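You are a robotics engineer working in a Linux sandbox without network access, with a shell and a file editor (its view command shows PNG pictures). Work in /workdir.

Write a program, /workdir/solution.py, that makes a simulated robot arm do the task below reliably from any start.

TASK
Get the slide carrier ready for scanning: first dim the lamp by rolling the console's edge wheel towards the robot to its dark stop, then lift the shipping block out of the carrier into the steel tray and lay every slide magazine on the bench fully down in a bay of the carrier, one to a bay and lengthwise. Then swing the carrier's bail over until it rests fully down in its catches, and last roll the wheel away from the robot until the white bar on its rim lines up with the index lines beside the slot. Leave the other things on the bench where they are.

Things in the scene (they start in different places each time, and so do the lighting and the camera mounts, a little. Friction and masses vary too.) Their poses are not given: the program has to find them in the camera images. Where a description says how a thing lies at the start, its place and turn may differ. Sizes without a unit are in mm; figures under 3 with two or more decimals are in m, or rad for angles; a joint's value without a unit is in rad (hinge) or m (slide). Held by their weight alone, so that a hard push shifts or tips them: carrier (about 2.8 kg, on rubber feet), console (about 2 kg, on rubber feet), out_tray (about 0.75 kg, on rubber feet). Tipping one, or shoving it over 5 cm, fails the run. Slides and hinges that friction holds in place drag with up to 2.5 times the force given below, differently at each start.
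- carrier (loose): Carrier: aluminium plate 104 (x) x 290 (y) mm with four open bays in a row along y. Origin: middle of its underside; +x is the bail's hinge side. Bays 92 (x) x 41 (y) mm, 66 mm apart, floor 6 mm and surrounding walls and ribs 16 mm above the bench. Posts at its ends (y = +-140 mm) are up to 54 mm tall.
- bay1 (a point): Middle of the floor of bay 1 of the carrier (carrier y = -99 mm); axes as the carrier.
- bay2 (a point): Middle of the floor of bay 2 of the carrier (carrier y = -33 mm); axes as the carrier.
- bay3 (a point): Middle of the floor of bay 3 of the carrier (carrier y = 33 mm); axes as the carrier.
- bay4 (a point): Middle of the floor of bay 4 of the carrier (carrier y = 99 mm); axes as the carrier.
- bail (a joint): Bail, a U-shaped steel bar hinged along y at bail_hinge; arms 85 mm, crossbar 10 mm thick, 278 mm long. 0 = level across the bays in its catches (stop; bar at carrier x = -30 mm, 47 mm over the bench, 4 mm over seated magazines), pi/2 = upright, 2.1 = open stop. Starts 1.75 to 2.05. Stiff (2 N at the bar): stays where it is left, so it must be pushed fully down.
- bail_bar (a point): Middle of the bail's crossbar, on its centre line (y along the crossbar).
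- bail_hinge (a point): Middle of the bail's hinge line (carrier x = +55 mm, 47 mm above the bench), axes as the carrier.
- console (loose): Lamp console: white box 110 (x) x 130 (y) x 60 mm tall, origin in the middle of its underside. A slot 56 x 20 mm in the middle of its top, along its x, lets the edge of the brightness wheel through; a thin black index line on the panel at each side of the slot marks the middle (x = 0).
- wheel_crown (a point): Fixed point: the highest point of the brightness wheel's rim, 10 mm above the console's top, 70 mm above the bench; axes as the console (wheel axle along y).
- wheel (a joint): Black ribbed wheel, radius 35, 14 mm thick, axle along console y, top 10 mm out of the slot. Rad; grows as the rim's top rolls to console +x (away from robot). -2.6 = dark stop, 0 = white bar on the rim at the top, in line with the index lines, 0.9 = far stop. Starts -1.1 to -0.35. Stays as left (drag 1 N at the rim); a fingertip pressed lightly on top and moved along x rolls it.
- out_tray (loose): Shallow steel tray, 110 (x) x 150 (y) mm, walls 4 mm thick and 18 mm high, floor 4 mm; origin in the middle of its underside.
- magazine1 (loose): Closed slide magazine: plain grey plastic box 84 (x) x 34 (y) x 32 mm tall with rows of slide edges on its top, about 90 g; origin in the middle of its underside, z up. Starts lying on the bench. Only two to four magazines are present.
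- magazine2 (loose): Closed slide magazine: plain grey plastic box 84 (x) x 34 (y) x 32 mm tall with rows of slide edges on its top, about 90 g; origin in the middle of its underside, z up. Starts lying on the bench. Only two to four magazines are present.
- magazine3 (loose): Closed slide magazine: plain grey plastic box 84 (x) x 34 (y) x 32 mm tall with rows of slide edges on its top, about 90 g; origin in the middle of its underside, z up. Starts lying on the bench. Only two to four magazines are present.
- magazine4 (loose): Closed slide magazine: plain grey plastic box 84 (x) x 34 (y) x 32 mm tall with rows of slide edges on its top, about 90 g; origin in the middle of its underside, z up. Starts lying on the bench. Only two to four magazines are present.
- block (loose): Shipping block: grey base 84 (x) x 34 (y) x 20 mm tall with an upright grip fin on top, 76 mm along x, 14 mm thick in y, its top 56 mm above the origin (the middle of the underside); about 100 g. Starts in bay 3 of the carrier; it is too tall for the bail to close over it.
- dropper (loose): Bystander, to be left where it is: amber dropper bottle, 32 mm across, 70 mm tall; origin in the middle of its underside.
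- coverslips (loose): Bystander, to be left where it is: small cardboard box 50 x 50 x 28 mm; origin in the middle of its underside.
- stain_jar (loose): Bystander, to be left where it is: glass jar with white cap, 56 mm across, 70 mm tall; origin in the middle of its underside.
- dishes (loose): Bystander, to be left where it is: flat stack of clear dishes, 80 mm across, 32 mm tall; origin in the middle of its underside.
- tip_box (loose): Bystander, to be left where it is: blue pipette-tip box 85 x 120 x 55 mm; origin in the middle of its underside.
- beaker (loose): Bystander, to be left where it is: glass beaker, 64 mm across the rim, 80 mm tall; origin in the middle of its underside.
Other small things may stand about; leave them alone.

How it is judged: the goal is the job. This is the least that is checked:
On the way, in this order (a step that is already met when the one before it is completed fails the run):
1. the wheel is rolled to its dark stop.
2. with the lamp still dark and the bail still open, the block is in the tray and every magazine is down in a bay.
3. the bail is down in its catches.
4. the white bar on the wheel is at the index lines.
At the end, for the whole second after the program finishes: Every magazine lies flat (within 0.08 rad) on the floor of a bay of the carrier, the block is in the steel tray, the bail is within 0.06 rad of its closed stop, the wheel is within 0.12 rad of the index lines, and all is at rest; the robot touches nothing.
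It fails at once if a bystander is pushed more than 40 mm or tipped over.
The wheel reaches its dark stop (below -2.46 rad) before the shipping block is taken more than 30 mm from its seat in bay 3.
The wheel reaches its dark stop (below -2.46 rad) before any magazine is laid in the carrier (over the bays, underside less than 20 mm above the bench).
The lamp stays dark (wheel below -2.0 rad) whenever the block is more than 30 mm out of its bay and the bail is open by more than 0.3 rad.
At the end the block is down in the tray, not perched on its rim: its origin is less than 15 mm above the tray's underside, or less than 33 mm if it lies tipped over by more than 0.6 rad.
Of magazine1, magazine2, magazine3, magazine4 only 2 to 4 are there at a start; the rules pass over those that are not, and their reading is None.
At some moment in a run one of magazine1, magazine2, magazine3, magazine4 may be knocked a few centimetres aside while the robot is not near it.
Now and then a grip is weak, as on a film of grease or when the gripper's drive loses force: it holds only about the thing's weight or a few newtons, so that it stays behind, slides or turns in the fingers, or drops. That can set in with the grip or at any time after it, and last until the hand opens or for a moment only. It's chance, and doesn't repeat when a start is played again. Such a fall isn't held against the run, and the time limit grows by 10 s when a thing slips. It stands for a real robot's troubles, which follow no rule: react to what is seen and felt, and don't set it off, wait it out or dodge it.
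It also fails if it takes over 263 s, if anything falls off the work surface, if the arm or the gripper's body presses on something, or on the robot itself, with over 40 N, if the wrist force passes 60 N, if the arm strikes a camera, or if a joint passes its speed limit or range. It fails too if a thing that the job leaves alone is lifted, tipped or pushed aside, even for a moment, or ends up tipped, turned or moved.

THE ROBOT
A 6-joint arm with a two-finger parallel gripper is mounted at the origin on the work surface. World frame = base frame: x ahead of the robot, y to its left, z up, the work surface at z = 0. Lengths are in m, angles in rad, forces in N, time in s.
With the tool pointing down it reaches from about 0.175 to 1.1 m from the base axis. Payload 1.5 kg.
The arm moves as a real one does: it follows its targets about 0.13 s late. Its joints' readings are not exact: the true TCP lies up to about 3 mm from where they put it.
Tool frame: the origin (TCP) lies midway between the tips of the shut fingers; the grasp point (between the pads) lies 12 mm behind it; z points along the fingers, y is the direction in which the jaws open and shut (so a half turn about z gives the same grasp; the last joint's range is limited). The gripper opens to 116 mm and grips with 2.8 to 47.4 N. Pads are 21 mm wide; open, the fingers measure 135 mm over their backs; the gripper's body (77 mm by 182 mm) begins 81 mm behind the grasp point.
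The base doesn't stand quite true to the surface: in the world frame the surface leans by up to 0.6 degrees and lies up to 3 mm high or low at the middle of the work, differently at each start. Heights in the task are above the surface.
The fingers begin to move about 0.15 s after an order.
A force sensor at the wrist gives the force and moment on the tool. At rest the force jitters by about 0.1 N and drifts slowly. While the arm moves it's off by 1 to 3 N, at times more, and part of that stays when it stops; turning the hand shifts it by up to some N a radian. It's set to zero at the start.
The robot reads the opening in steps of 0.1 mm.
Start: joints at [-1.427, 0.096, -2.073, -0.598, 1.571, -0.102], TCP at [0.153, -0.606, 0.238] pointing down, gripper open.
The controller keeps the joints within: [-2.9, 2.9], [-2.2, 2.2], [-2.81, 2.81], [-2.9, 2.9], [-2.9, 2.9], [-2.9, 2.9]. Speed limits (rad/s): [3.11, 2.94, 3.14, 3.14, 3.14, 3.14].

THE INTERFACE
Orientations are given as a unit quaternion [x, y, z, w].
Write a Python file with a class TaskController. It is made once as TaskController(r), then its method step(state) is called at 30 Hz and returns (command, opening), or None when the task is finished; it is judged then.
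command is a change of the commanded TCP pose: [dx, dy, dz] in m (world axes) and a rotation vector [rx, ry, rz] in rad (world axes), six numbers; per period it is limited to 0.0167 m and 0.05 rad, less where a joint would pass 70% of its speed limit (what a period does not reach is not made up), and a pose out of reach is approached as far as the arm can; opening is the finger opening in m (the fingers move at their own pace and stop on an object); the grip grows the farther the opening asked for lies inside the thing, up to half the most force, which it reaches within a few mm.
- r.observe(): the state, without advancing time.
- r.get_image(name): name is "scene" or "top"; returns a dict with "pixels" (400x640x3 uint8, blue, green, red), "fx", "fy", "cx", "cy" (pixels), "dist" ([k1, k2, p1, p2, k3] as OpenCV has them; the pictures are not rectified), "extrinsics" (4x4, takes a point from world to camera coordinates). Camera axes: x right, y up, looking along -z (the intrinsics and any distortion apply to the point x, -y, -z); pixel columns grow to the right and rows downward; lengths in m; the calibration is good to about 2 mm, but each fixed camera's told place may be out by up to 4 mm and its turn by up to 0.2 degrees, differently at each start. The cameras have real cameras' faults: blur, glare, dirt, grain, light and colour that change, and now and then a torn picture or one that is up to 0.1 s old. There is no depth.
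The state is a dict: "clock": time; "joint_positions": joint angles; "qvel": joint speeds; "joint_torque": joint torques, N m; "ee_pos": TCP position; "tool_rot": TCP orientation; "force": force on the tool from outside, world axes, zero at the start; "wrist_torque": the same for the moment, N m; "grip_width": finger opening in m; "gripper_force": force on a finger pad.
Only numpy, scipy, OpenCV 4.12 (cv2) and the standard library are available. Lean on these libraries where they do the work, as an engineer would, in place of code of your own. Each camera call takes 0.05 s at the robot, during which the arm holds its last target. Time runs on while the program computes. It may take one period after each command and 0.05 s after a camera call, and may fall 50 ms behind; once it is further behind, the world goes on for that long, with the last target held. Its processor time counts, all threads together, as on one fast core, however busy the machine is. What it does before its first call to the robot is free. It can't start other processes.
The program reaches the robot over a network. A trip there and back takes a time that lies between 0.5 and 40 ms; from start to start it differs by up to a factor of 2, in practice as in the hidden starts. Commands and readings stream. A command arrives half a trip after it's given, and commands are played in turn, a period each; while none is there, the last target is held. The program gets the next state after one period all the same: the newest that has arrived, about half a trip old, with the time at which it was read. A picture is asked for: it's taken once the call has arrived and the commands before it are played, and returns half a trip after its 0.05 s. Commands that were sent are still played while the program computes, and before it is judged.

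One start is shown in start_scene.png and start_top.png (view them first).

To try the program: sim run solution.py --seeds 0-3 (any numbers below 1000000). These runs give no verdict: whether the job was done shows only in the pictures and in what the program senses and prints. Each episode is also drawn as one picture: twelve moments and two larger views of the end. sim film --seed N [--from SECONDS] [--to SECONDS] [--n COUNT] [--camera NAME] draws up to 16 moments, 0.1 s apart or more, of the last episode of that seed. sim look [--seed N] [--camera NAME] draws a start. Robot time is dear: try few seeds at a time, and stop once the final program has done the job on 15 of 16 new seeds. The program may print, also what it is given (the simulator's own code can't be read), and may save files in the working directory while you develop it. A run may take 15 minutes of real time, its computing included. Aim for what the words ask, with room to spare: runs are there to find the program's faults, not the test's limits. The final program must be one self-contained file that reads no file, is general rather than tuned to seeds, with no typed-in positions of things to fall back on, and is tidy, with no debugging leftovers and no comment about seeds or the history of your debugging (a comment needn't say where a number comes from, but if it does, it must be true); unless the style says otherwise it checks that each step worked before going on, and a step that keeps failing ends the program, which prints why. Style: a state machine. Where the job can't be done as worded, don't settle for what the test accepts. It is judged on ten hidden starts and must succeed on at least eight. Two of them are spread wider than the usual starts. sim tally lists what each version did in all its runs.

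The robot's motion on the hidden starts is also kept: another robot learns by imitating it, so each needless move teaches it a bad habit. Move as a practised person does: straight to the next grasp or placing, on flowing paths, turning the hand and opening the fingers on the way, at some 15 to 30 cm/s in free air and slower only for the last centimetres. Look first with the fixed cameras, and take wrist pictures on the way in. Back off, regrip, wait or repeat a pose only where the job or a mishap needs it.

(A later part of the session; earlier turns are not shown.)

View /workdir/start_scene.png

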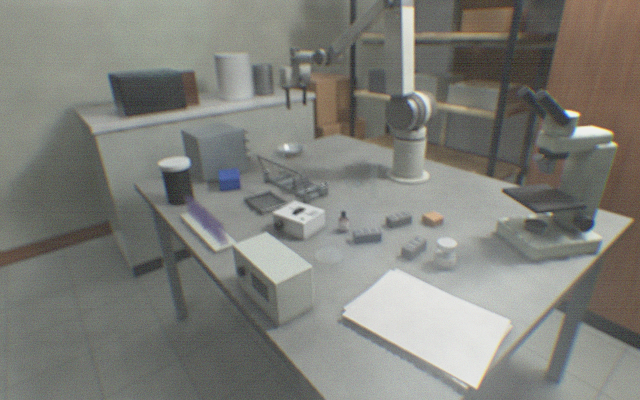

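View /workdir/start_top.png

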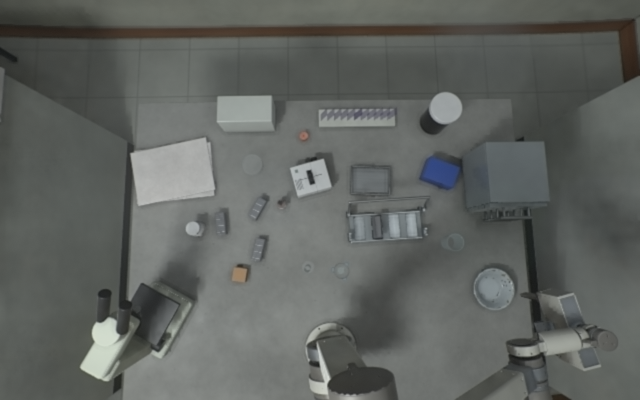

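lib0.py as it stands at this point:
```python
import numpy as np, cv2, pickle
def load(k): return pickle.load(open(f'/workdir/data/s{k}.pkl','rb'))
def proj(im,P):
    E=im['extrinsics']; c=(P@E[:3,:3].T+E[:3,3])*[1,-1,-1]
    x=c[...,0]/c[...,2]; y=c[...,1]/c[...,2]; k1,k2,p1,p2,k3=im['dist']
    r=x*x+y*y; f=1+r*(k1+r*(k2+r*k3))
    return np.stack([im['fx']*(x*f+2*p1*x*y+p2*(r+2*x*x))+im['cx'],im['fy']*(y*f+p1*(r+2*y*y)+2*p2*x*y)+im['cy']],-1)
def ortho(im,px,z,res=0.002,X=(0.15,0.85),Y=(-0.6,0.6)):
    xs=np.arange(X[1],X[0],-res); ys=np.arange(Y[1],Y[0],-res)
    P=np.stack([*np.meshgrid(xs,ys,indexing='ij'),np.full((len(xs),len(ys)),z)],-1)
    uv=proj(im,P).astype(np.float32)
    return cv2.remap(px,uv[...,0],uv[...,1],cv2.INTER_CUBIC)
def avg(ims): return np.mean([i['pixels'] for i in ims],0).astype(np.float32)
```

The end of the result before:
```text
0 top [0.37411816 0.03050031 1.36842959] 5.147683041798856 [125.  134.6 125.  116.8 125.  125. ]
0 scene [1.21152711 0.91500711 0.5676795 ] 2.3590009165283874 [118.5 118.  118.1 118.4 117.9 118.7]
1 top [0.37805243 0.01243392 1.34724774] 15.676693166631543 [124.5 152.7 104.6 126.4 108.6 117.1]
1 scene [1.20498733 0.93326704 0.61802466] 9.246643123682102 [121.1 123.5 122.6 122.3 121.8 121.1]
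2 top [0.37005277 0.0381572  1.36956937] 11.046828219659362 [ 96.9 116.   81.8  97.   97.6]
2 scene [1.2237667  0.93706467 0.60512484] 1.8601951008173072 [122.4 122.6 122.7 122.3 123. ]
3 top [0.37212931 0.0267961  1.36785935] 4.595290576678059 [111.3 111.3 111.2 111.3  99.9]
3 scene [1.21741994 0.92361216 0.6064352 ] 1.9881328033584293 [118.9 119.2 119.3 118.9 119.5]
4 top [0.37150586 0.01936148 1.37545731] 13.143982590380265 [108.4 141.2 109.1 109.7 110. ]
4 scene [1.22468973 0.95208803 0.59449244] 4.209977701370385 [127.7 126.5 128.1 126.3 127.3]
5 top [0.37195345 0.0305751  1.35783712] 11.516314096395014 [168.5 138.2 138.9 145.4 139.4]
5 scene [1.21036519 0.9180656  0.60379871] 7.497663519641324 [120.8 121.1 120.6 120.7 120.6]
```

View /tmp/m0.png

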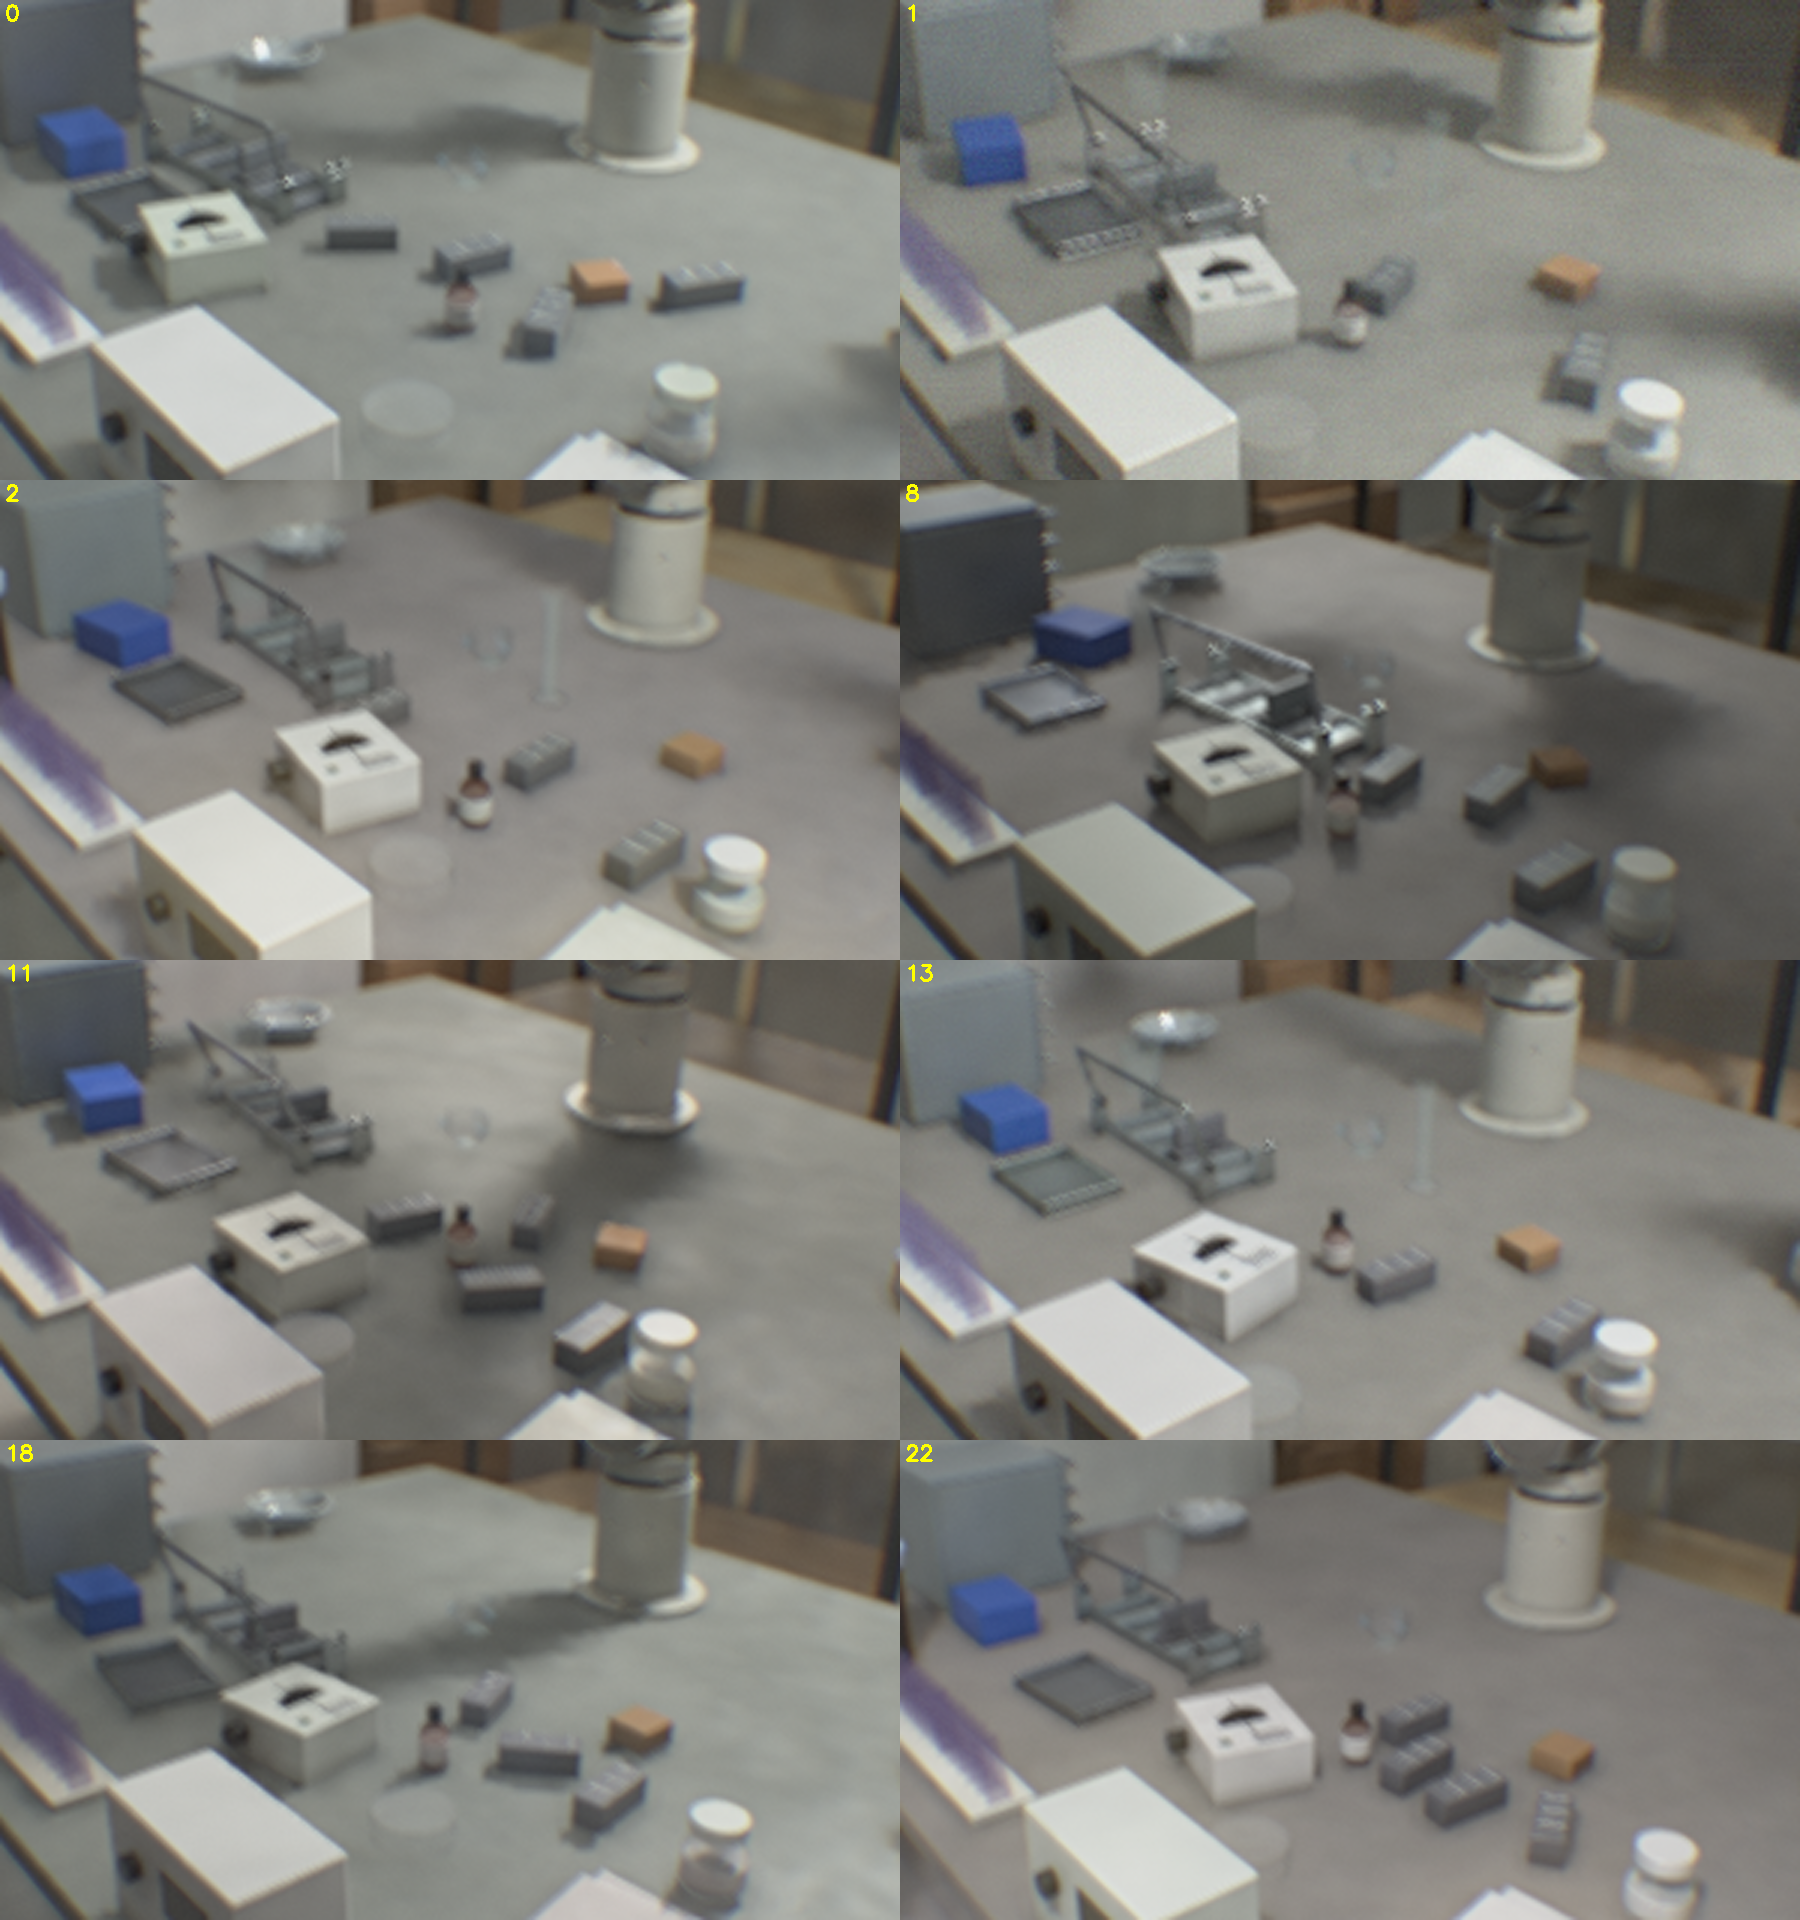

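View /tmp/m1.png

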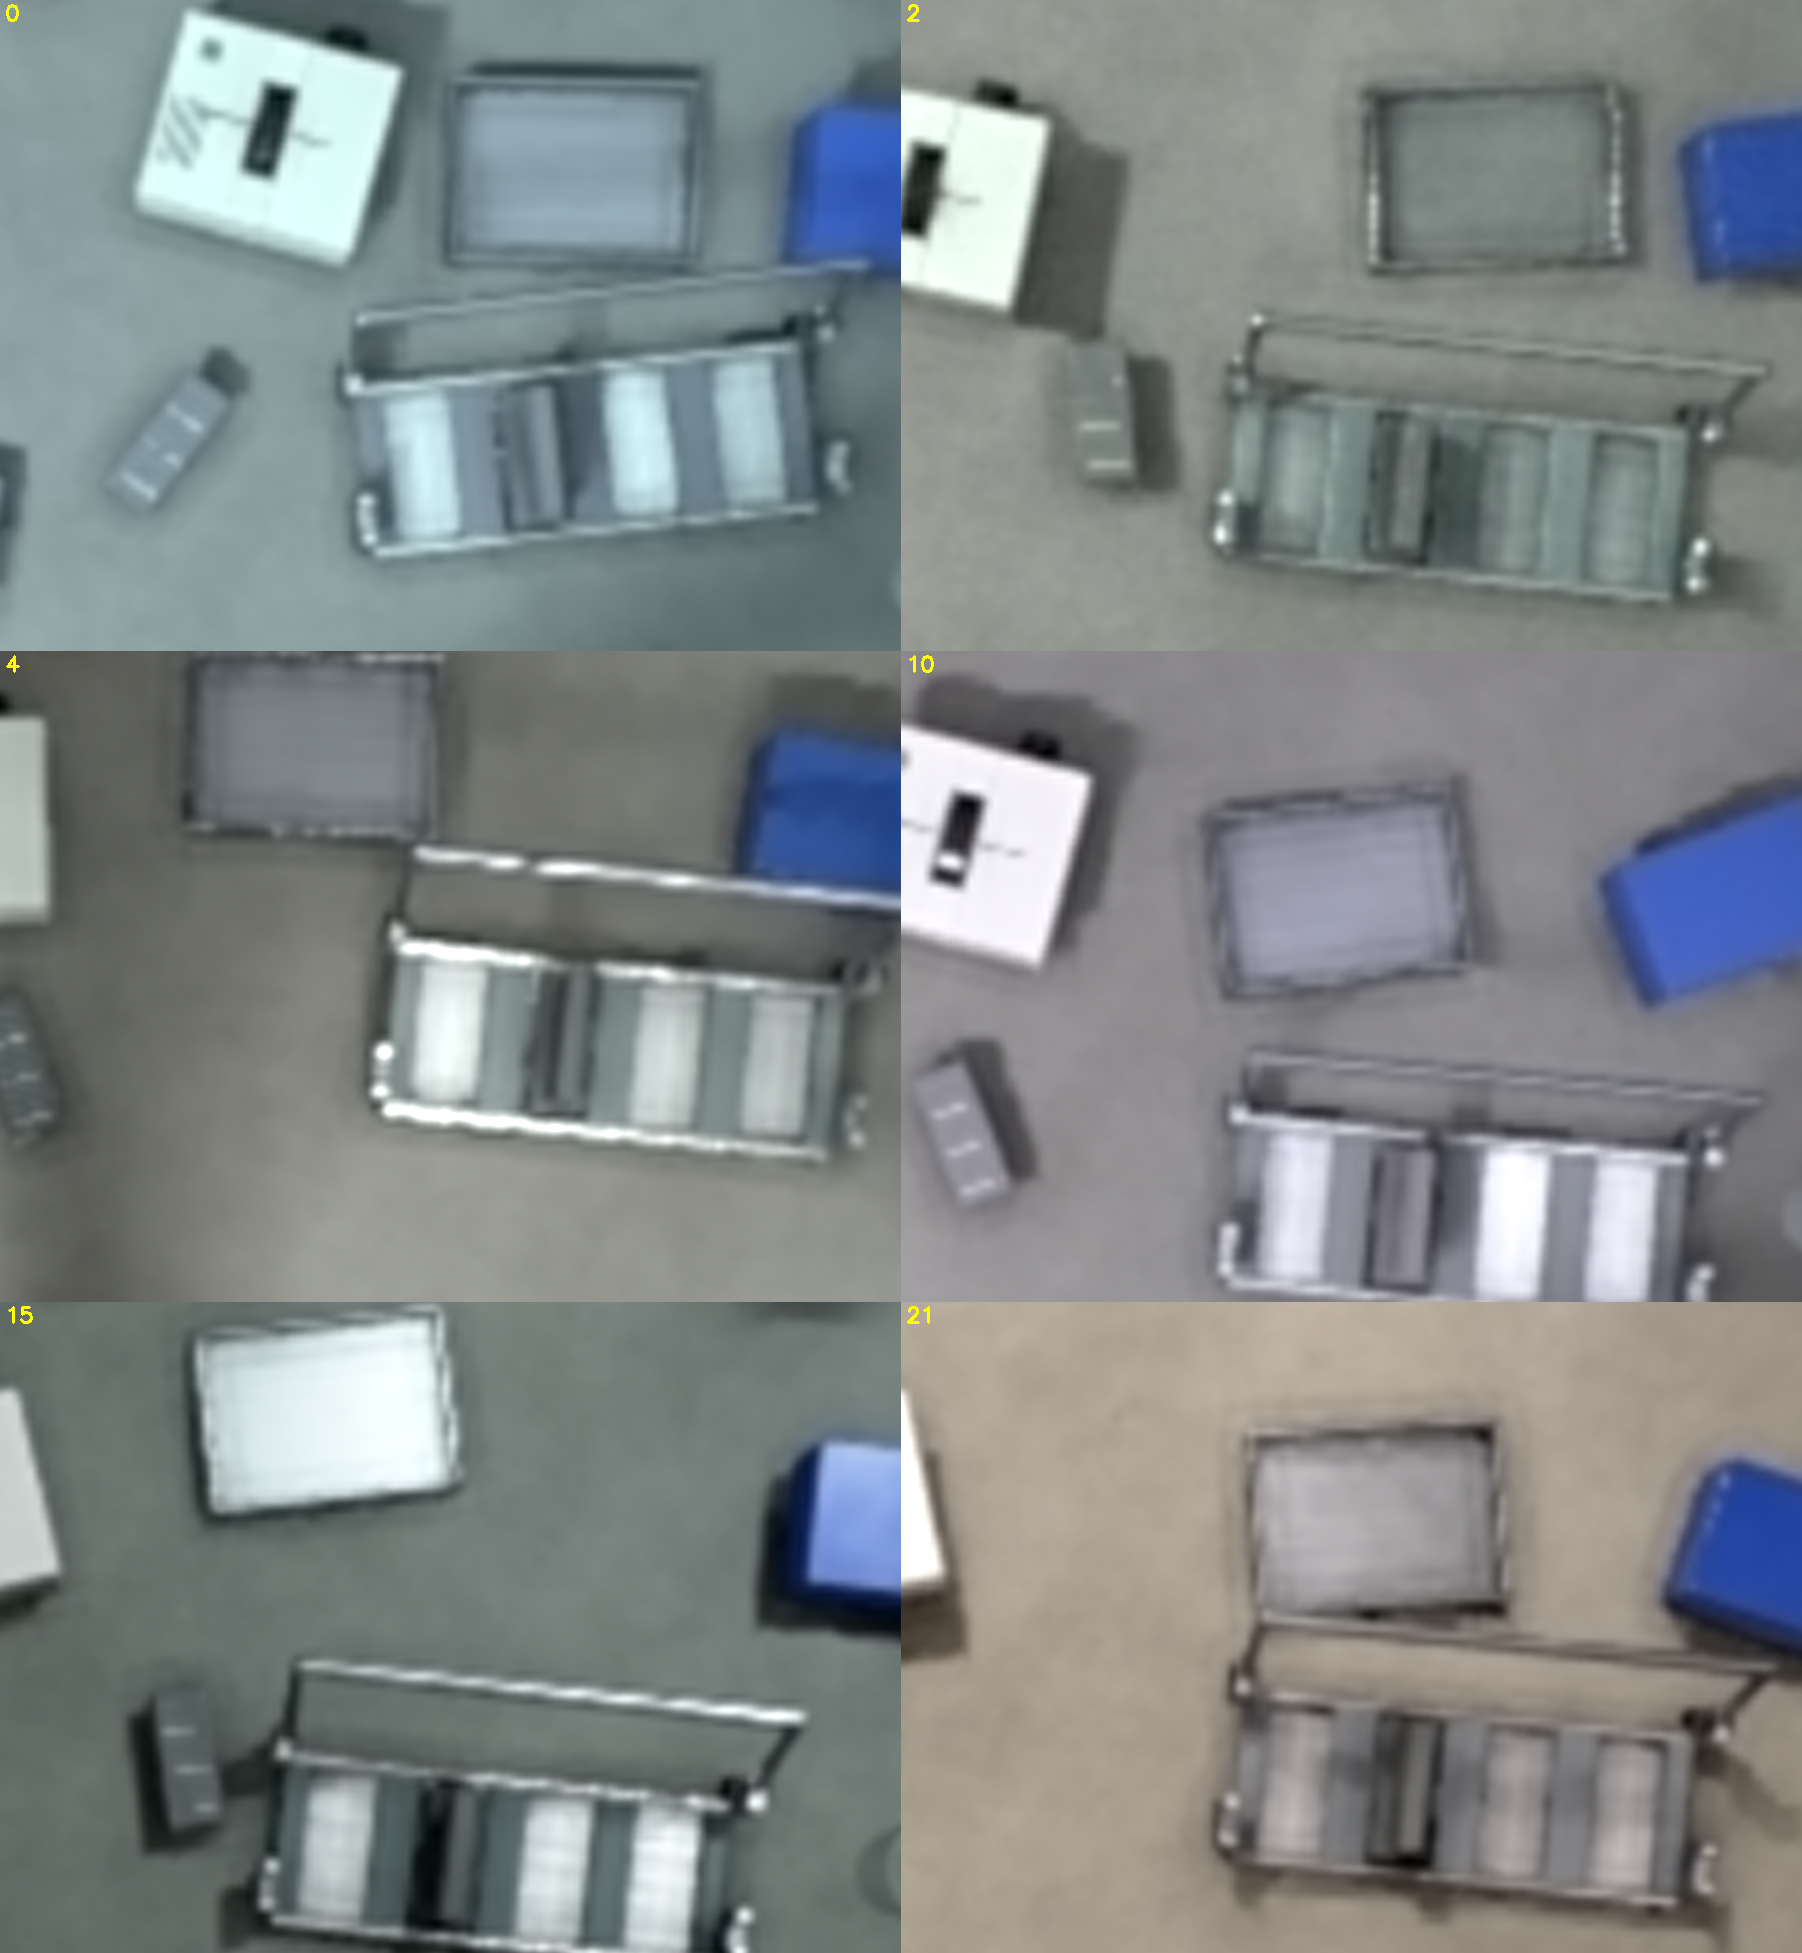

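```bash
cd /workdir; mkdir -p logs; cat > probe2.py <<'E'
import numpy as np, cv2, pickle, time, os
from scipy.spatial.transform import Rotation as R
def down(yaw,tilt=0): return R.from_euler('z',yaw)*R.from_euler('y',tilt)*R.from_euler('x',np.pi)
class TaskController:
    def __init__(s, r):
        s.r=r; st=r.observe(); s.p=st['ee_pos'].copy(); s.q=R.from_quat(st['tool_rot']); s.log=[]; s.ims=[]; s.g=s.run(); s.w=0.116
    def move(s,p,q,w,v=0.3):
        p=np.array(p); p0=s.p.copy(); q0=s.q; rv=(q*q0.inv()).as_rotvec(); n=int(30*max(1.5*np.linalg.norm(p-p0)/v,1.5*np.linalg.norm(rv)/1.2,0.4)); s.w=w
        for i in range(1,n+1):
            u=i/n; u=u*u*(3-2*u); yield p0+(p-p0)*u, R.from_rotvec(rv*u)*q0
        for i in range(15): yield p,q
        s.ims.append((s.st,s.r.get_image('top'),s.r.get_image('scene')))
    def run(s):
        yield from s.move([0.65,0.03,0.16],down(0),0.0)
        yield from s.move([0.62,-0.1,0.18],down(0.3,-0.3),0.05)
        yield from s.move([0.5,-0.25,0.17],down(0),0.05)
        yield from s.move([0.5,0.25,0.12],down(-0.5),0.06)
        yield from s.move([0.65,0.2,0.14],down(0.6,0.3),0.0)
    def step(s,st):
        s.st=st
        s.log.append(dict(st,cp=s.p.copy(),cq=s.q.as_quat(),w=s.w))
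        try: p,q=next(s.g)
        except StopIteration:
            pickle.dump((s.log,s.ims),open('logs/p2.pkl','wb')); return None
        c=np.r_[p-s.p,(q*s.q.inv()).as_rotvec()]; s.p=p; s.q=q
        return c,s.w
E
sim run probe2.py --seeds 3 --film; python3 -c "
import matplotlib" ; python3 -c "
from lib0 import *
log,ims=pickle.load(open('logs/p2.pkl','rb'))
cv2.imwrite('/tmp/m0.png',np.vstack([np.hstack([cv2.resize(t['pixels'][60:400,120:520],None,fx=1.3,fy=1.3),cv2.resize(s['pixels'][0:340,130:530],None,fx=1.3,fy=1.3)]) for _,t,s in ims]))
np.set_printoptions(precision=3,suppress=True,linewidth=200)
for l in log[::4]: print('%.2f'%l['clock'],(l['ee_pos']-l['cp'])*1000,l['force'],l['wrist_torque'],l['w'],round(l['grip_width'],4),round(l['gripper_force'],1),l['joint_positions'])
"
```

View /tmp/m0.png

```text
seed 3: ran (13.87 s)
  peaks (forces smoothed over 0.04 s; joint_speed as a share of its limit): {'wrist_N': 1.52, 'joint_speed': 0.4}
seed 3 drawn, picture: /workdir/pics/film_25_3.png
1 run
0.00 [0. 0. 0.] [0. 0. 0.] [-0.009  0.001  0.007] 0.116 0.1161 0.0 [-1.426  0.096 -2.074 -0.597  1.571 -0.103]
0.13 [-1.596 -2.041  0.245] [-0.039 -0.054 -0.037] [0.008 0.006 0.013] 0.0 0.1161 0.0 [-1.426  0.096 -2.074 -0.597  1.571 -0.102]
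0.27 [-5.7   -7.858  1.407] [-0.56  -0.061 -0.288] [-0.005  0.028  0.003] 0.0 0.1059 0.0 [-1.426  0.095 -2.074 -0.598  1.571 -0.103]
0.40 [ -8.172 -12.064   3.144] [-0.326 -0.33  -0.093] [-0.034  0.011 -0.004] 0.0 0.089 0.0 [-1.416  0.086 -2.083 -0.599  1.571 -0.107]
0.53 [ -9.889 -13.351   2.687] [-0.339 -0.537  0.059] [-0.025  0.001 -0.006] 0.0 0.0714 0.0 [-1.4    0.071 -2.104 -0.604  1.571 -0.113]
0.67 [-11.56  -15.341   2.728] [-0.035  0.188  0.011] [-0.005  0.01   0.002] 0.0 0.0541 0.0 [-1.378  0.053 -2.129 -0.61   1.571 -0.12 ]
0.80 [-13.336 -17.734   3.081] [-0.378  0.124 -0.917] [ 0.004  0.021 -0.01 ] 0.0 0.0366 0.0 [-1.351  0.032 -2.156 -0.617  1.571 -0.127]
0.93 [-15.085 -19.976   3.341] [-0.327 -0.336  0.052] [-0.007  0.013 -0.009] 0.0 0.019 0.0 [-1.318  0.008 -2.186 -0.623  1.571 -0.134]
1.07 [-16.724 -21.999   3.533] [ 0.015  0.161 -0.597] [-0.007 -0.004  0.002] 0.0 0.0029 0.0 [-1.28  -0.017 -2.217 -0.63   1.571 -0.14 ]
1.20 [-18.206 -23.829   3.782] [-0.193 -0.33  -0.413] [-0.001  0.005  0.006] 0.0 0.0004 0.0 [-1.235 -0.043 -2.249 -0.636  1.571 -0.144]
1.33 [-19.552 -25.431   4.003] [-0.083 -0.495  0.328] [-0.016 -0.012  0.008] 0.0 0.0004 0.0 [-1.183 -0.068 -2.28  -0.643  1.571 -0.145]
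1.47 [-20.697 -26.765   4.2  ] [ 0.392 -0.399 -0.272] [-0.017 -0.003 -0.003] 0.0 0.0004 0.0 [-1.126 -0.091 -2.31  -0.649  1.571 -0.145]
1.60 [-21.657 -27.808   4.319] [-0.636 -0.72   1.224] [-0.003 -0.005 -0.005] 0.0 0.0004 0.0 [-1.062 -0.11  -2.336 -0.656  1.571 -0.143]
1.73 [-22.417 -28.627   4.451] [ 1.146 -0.775  0.7  ] [ 0.001  0.005 -0.002] 0.0 0.0004 0.0 [-0.992 -0.125 -2.358 -0.663  1.571 -0.135]
1.87 [-22.946 -29.158   4.522] [ 0.127 -0.615 -0.534] [-0.    -0.01  -0.024] 0.0 0.0004 0.0 [-0.917 -0.133 -2.374 -0.672  1.571 -0.123]
2.00 [-23.303 -29.477   4.823] [-0.454  0.277  0.423] [-0.007 -0.001  0.008] 0.0 0.0004 0.0 [-0.838 -0.134 -2.385 -0.682  1.571 -0.11 ]
2.13 [-23.058 -29.793   7.45 ] [-0.533 -0.541  0.704] [-0.003  0.003 -0.007] 0.0 0.0004 0.0 [-0.757 -0.133 -2.389 -0.693  1.571 -0.095]
2.27 [-23.875 -28.829   6.931] [1.023 0.103 0.054] [0.011 0.002 0.003] 0.0 0.0004 0.0 [-0.676 -0.12  -2.389 -0.706  1.571 -0.079]
2.40 [-27.003 -26.041   2.956] [-0.525 -0.301  1.191] [ 0.018  0.023 -0.012] 0.0 0.0004 0.0 [-0.596 -0.098 -2.388 -0.718  1.571 -0.064]
2.53 [-27.163 -25.299   2.442] [-0.445 -0.42   0.609] [ 0.015 -0.01  -0.003] 0.0 0.0004 0.0 [-0.519 -0.07  -2.373 -0.731  1.571 -0.052]
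2.67 [-26.373 -24.734   2.753] [ 0.575  0.426 -1.748] [-0.003 -0.004 -0.011] 0.0 0.0004 0.0 [-0.446 -0.037 -2.352 -0.743  1.571 -0.041]
2.80 [-25.654 -23.712   2.677] [ 0.038 -0.436 -0.539] [ 0.007 -0.016 -0.009] 0.0 0.0004 0.0 [-0.379 -0.002 -2.327 -0.753  1.571 -0.034]
2.93 [-24.655 -22.386   2.573] [-0.419 -0.127 -0.458] [ 0.005 -0.003  0.006] 0.0 0.0004 0.0 [-0.318  0.035 -2.299 -0.761  1.571 -0.03 ]
3.07 [-23.401 -20.806   2.484] [-0.75  -0.831  0.404] [ 0.022 -0.023  0.005] 0.0 0.0004 0.0 [-0.263  0.072 -2.267 -0.767  1.571 -0.028]
3.20 [-21.892 -18.948   2.344] [-0.325 -0.224 -0.332] [ 0.026 -0.017  0.008] 0.0 0.0004 0.0 [-0.214  0.108 -2.235 -0.771  1.571 -0.028]
3.33 [-20.116 -16.77    2.165] [ 0.179 -0.816 -0.262] [ 0.033 -0.021  0.002] 0.0 0.0004 0.0 [-0.172  0.141 -2.203 -0.772  1.571 -0.03 ]
3.47 [-16.051 -14.887   2.458] [-0.469  0.077 -0.193] [ 0.012 -0.008 -0.004] 0.0 0.0004 0.0 [-0.137  0.175 -2.169 -0.773  1.571 -0.034]
3.60 [-11.145 -12.81    2.601] [-0.477  0.111  0.187] [ 0.029 -0.027  0.   ] 0.0 0.0004 0.0 [-0.108  0.205 -2.136 -0.773  1.571 -0.039]
3.73 [ -7.555 -10.128   2.289] [ 0.043 -0.084  0.372] [ 0.025 -0.016  0.005] 0.0 0.0004 0.0 [-0.085  0.229 -2.111 -0.773  1.571 -0.044]
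3.87 [-4.29  -6.957  2.111] [-0.258  0.402 -0.271] [ 0.033 -0.029 -0.008] 0.0 0.0004 0.0 [-0.069  0.246 -2.092 -0.773  1.571 -0.049]
4.00 [-1.422 -3.436  1.734] [ 0.045 -0.17   0.119] [ 0.035 -0.017  0.005] 0.0 0.0004 0.0 [-0.058  0.257 -2.08  -0.771  1.571 -0.051]
4.13 [ 0.236 -0.826  1.14 ] [-0.066 -0.019 -0.139] [ 0.013 -0.016  0.025] 0.0 0.0004 0.0 [-0.054  0.261 -2.074 -0.768  1.571 -0.053]
4.27 [ 0.178 -0.607  1.014] [-0.07   0.013 -0.059] [ 0.003 -0.021  0.008] 0.0 0.0004 0.0 [-0.053  0.262 -2.074 -0.767  1.571 -0.053]
4.40 [ 0.043 -0.624  0.892] [-0.234 -0.114  0.061] [ 0.01  -0.007  0.   ] 0.0 0.0004 0.0 [-0.053  0.262 -2.074 -0.767  1.571 -0.053]
4.53 [-0.04  -0.615  0.817] [-0.435 -0.15   0.007] [ 0.024  0.001 -0.001] 0.0 0.0004 0.0 [-0.053  0.262 -2.074 -0.767  1.571 -0.053]
4.78 [ 3.082 12.914 -1.247] [-0.549  0.417 -0.387] [ 0.06  -0.002  0.001] 0.05 0.0004 0.0 [-0.053  0.262 -2.074 -0.767  1.571 -0.06 ]
4.91 [12.138 34.048 -3.023] [ 0.437  2.242 -0.623] [ 0.094 -0.046  0.004] 0.05 0.0106 0.0 [-0.074  0.254 -2.094 -0.816  1.581 -0.126]
5.04 [13.271 41.327 -4.894] [ 0.275  0.551 -0.617] [ 0.031  0.071 -0.006] 0.05 0.0275 0.0 [-0.135  0.227 -2.153 -0.913  1.611 -0.258]
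5.17 [10.779 35.095 -4.838] [-0.28  -1.217  0.077] [-0.057  0.134 -0.006] 0.05 0.0449 0.0 [-0.216  0.203 -2.213 -1.018  1.662 -0.415]
5.31 [ 5.734 16.009 -2.921] [-0.051 -1.501 -0.605] [-0.115  0.207 -0.009] 0.05 0.0496 0.0 [-0.29   0.19  -2.253 -1.092  1.715 -0.545]
5.44 [ 2.116  1.54  -1.476] [-0.471 -0.861  0.025] [-0.129  0.233 -0.012] 0.05 0.05 0.0 [-0.324  0.187 -2.267 -1.12   1.74  -0.598]
5.58 [2.361 1.173 0.173] [-0.058 -0.069 -0.112] [-0.063  0.182  0.007] 0.05 0.05 0.0 [-0.326  0.185 -2.269 -1.127  1.745 -0.607]
5.71 [1.552 1.654 0.732] [-0.17   0.265  0.048] [-0.043  0.195 -0.006] 0.05 0.05 0.0 [-0.326  0.183 -2.272 -1.129  1.746 -0.609]
5.95 [0.843 0.76  0.845] [-0.067 -0.042 -0.175] [-0.065  0.199 -0.006] 0.05 0.05 0.0 [-0.329  0.181 -2.274 -1.13   1.746 -0.609]
6.08 [ 9.789 10.814  2.358] [ 0.069  0.528 -0.526] [0.006 0.179 0.01 ] 0.05 0.05 0.0 [-0.333  0.179 -2.275 -1.13   1.746 -0.609]
6.22 [18.398 21.886  2.466] [-0.718  0.547 -0.338] [-0.002  0.163  0.02 ] 0.05 0.05 0.0 [-0.353  0.164 -2.28  -1.096  1.732 -0.608]
6.35 [23.587 28.108  3.217] [-0.208  1.484 -0.659] [0.003 0.146 0.   ] 0.05 0.05 0.0 [-0.391  0.137 -2.287 -1.037  1.707 -0.604]
6.48 [24.957 29.271  3.847] [-0.141 -0.106  0.443] [-0.011  0.111  0.004] 0.05 0.05 0.0 [-0.441  0.11  -2.291 -0.964  1.673 -0.599]
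6.62 [21.322 25.963  3.044] [0.054 0.351 0.478] [-0.011  0.081  0.004] 0.05 0.05 0.0 [-0.495  0.089 -2.291 -0.892  1.637 -0.593]
6.75 [11.568 19.045 -0.459] [0.149 0.456 0.108] [-0.029  0.064 -0.022] 0.05 0.05 0.0 [-0.541  0.078 -2.291 -0.832  1.603 -0.587]
6.88 [ 0.432  6.494 -2.233] [-0.753 -0.7   -0.996] [-0.038  0.045  0.001] 0.05 0.05 0.0 [-0.572  0.074 -2.286 -0.795  1.58  -0.582]
7.02 [-1.19   0.295 -0.363] [-0.044 -0.422  0.102] [-0.005  0.003 -0.003] 0.05 0.05 0.0 [-0.58   0.074 -2.279 -0.783  1.573 -0.58 ]
7.15 [-0.597 -0.445  0.527] [-0.02  -0.072 -0.318] [-0.012 -0.005  0.005] 0.05 0.05 0.0 [-0.58   0.074 -2.277 -0.781  1.572 -0.58 ]
7.28 [-0.453 -0.614  0.757] [-0.103 -0.227 -0.126] [0.013 0.002 0.004] 0.05 0.05 0.0 [-0.58   0.074 -2.276 -0.78   1.572 -0.58 ]
7.52 [-0.14  -1.908  1.232] [-0.155 -0.078 -0.31 ] [-0.01   0.006 -0.001] 0.06 0.05 0.0 [-0.58   0.074 -2.275 -0.78   1.572 -0.579]
7.65 [ 0.026 -9.617  2.03 ] [-0.569 -0.609 -0.111] [-0.017  0.006  0.004] 0.06 0.0528 0.0 [-0.579  0.074 -2.275 -0.78   1.571 -0.573]
7.78 [  2.388 -18.249   4.752] [-0.319 -1.294  0.399] [-0.039 -0.034 -0.003] 0.06 0.0595 0.0 [-0.567  0.069 -2.277 -0.78   1.571 -0.551]
7.92 [  1.172 -22.183   4.185] [-0.669 -0.323  0.34 ] [-0.    -0.011 -0.004] 0.06 0.0599 0.0 [-0.541  0.058 -2.295 -0.783  1.571 -0.512]
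8.05 [  0.706 -26.484   4.157] [-0.011 -0.744  0.051] [-0.019 -0.003  0.01 ] 0.06 0.06 0.0 [-0.506  0.045 -2.317 -0.79   1.571 -0.455]
8.18 [  0.964 -30.753   4.775] [-0.411 -1.09  -0.075] [-0.009  0.     0.004] 0.06 0.06 0.0 [-0.46   0.031 -2.339 -0.799  1.571 -0.383]
8.32 [  1.038 -34.037   5.164] [-0.129 -0.631  0.374] [-0.019 -0.003 -0.005] 0.06 0.06 0.0 [-0.406  0.018 -2.362 -0.808  1.571 -0.297]
8.45 [  1.021 -36.569   5.414] [ 0.106 -0.498  0.118] [-0.006 -0.003 -0.006] 0.06 0.06 0.0 [-0.342  0.007 -2.383 -0.819  1.571 -0.198]
8.58 [  1.037 -38.128   5.572] [ 0.245 -0.292  0.306] [-0.015 -0.013 -0.005] 0.06 0.06 0.0 [-0.271  0.001 -2.4   -0.83   1.571 -0.09 ]
8.72 [  1.075 -38.828   6.076] [-0.337 -0.307 -1.157] [-0.007  0.003 -0.013] 0.06 0.06 0.0 [-0.195  0.001 -2.411 -0.842  1.571  0.025]
8.85 [  1.908 -38.758   8.763] [-0.554  0.011  0.03 ] [ 0.001 -0.023  0.002] 0.06 0.06 0.0 [-0.116  0.003 -2.416 -0.854  1.57   0.144]
8.98 [  0.829 -37.574   8.256] [ 1.502 -0.886 -0.089] [ 0.022 -0.029  0.002] 0.06 0.06 0.0 [-0.036  0.015 -2.416 -0.866  1.57   0.263]
9.12 [ -3.638 -35.867   4.509] [ 0.542 -0.255 -0.852] [ 0.016  0.023 -0.005] 0.06 0.06 0.0 [ 0.042  0.035 -2.415 -0.877  1.57   0.378]
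9.25 [ -4.345 -33.467   3.737] [-0.422  0.271  0.232] [ 0.033 -0.012 -0.006] 0.06 0.06 0.0 [ 0.114  0.059 -2.402 -0.886  1.57   0.487]
9.38 [ -3.952 -30.062   3.737] [-0.858 -0.136 -0.25 ] [ 0.017 -0.017 -0.011] 0.06 0.06 0.0 [ 0.179  0.085 -2.384 -0.894  1.57   0.585]
9.52 [ -3.998 -25.802   3.293] [-0.065 -0.361  0.229] [ 0.024 -0.01  -0.006] 0.06 0.06 0.0 [ 0.235  0.11  -2.364 -0.9    1.57   0.671]
9.65 [ -4.003 -20.591   2.777] [-0.46  -0.006 -0.087] [ 0.029 -0.018 -0.007] 0.06 0.06 0.0 [ 0.281  0.133 -2.344 -0.903  1.57   0.741]
9.78 [ -3.94  -14.499   2.199] [-0.433  0.354  0.049] [0.024 0.005 0.001] 0.06 0.06 0.0 [ 0.316  0.152 -2.328 -0.905  1.57   0.795]
9.92 [-3.214 -7.266  1.723] [-0.066  0.297  0.061] [ 0.037  0.001 -0.003] 0.06 0.06 0.0 [ 0.339  0.166 -2.315 -0.908  1.57   0.831]
10.05 [-1.484 -1.491  1.173] [-0.067  0.45  -0.348] [ 0.032 -0.01  -0.02 ] 0.06 0.06 0.0 [ 0.348  0.175 -2.307 -0.91   1.57   0.846]
10.18 [-0.735 -0.915  0.862] [-0.141 -0.017 -0.159] [ 0.01  -0.012 -0.005] 0.06 0.06 0.0 [ 0.349  0.177 -2.305 -0.911  1.569  0.849]
10.32 [-0.483 -0.785  0.801] [-0.253 -0.208 -0.19 ] [ 0.007 -0.006  0.009] 0.06 0.06 0.0 [ 0.349  0.178 -2.305 -0.912  1.569  0.849]
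10.45 [-0.156 -0.694  0.822] [-0.223 -0.133 -0.214] [ 0.016 -0.001  0.007] 0.06 0.06 0.0 [ 0.349  0.178 -2.304 -0.912  1.569  0.849]
10.69 [-3.502  0.794  0.403] [-0.515 -0.178 -0.269] [-0.006  0.012 -0.002] 0.0 0.06 0.0 [ 0.349  0.179 -2.303 -0.912  1.569  0.847]
10.82 [-9.858  4.951  0.183] [-1.056  0.597 -0.115] [ 0.021  0.028 -0.001] 0.0 0.0499 0.0 [ 0.347  0.184 -2.291 -0.901  1.57   0.805]
10.96 [-15.354   7.506  -0.586] [-0.902  0.159 -0.019] [ 0.006  0.002 -0.006] 0.0 0.0329 0.0 [ 0.335  0.196 -2.259 -0.859  1.574  0.714]
11.09 [-18.576   8.675  -1.023] [-0.757 -0.119 -0.836] [-0.002 -0.029  0.   ] 0.0 0.0154 0.0 [ 0.317  0.216 -2.211 -0.798  1.576  0.583]
11.22 [-20.373   9.953  -1.234] [-0.675  0.614  0.556] [ 0.054 -0.069  0.005] 0.0 0.0017 0.0 [ 0.298  0.243 -2.149 -0.724  1.575  0.427]
11.36 [-20.419  10.114  -1.256] [-0.316  0.276  0.504] [ 0.039 -0.1   -0.005] 0.0 0.0004 0.0 [ 0.281  0.276 -2.079 -0.645  1.564  0.259]
11.49 [-18.98    9.881  -1.083] [-0.806 -0.282 -0.095] [ 0.047 -0.138  0.014] 0.0 0.0004 0.0 [ 0.268  0.312 -2.006 -0.568  1.546  0.094]
11.62 [-16.065   9.269  -0.736] [ 0.321  0.005 -0.59 ] [ 0.074 -0.164  0.008] 0.0 0.0004 0.0 [ 0.259  0.348 -1.937 -0.5    1.524 -0.058]
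11.76 [-11.752   8.146  -0.26 ] [ 0.191 -0.056 -0.489] [ 0.103 -0.184  0.004] 0.0 0.0004 0.0 [ 0.252  0.38  -1.878 -0.445  1.5   -0.186]
11.89 [-5.961  6.564  0.472] [ 0.809  0.034 -0.033] [ 0.115 -0.204  0.007] 0.0 0.0004 0.0 [ 0.249  0.404 -1.835 -0.407  1.481 -0.28 ]
12.03 [0.17  4.762 1.259] [ 0.179 -0.111 -0.217] [ 0.144 -0.2    0.005] 0.0 0.0004 0.0 [ 0.247  0.417 -1.812 -0.387  1.47  -0.33 ]
12.16 [0.383 2.734 0.975] [-0.294 -0.171 -0.292] [ 0.129 -0.17  -0.001] 0.0 0.0004 0.0 [ 0.245  0.419 -1.808 -0.38   1.468 -0.342]
12.29 [0.287 1.074 0.791] [-0.305  0.008 -0.029] [ 0.133 -0.19   0.002] 0.0 0.0004 0.0 [ 0.243  0.419 -1.808 -0.378  1.467 -0.344]
12.43 [0.303 0.088 0.704] [-0.214 -0.236 -0.126] [ 0.136 -0.165  0.007] 0.0 0.0004 0.0 [ 0.241  0.419 -1.808 -0.377  1.467 -0.345]
Traceback (most recent call last):
  File "<string>", line 2, in <module>
    import matplotlib
ModuleNotFoundError: No module named 'matplotlib'
```

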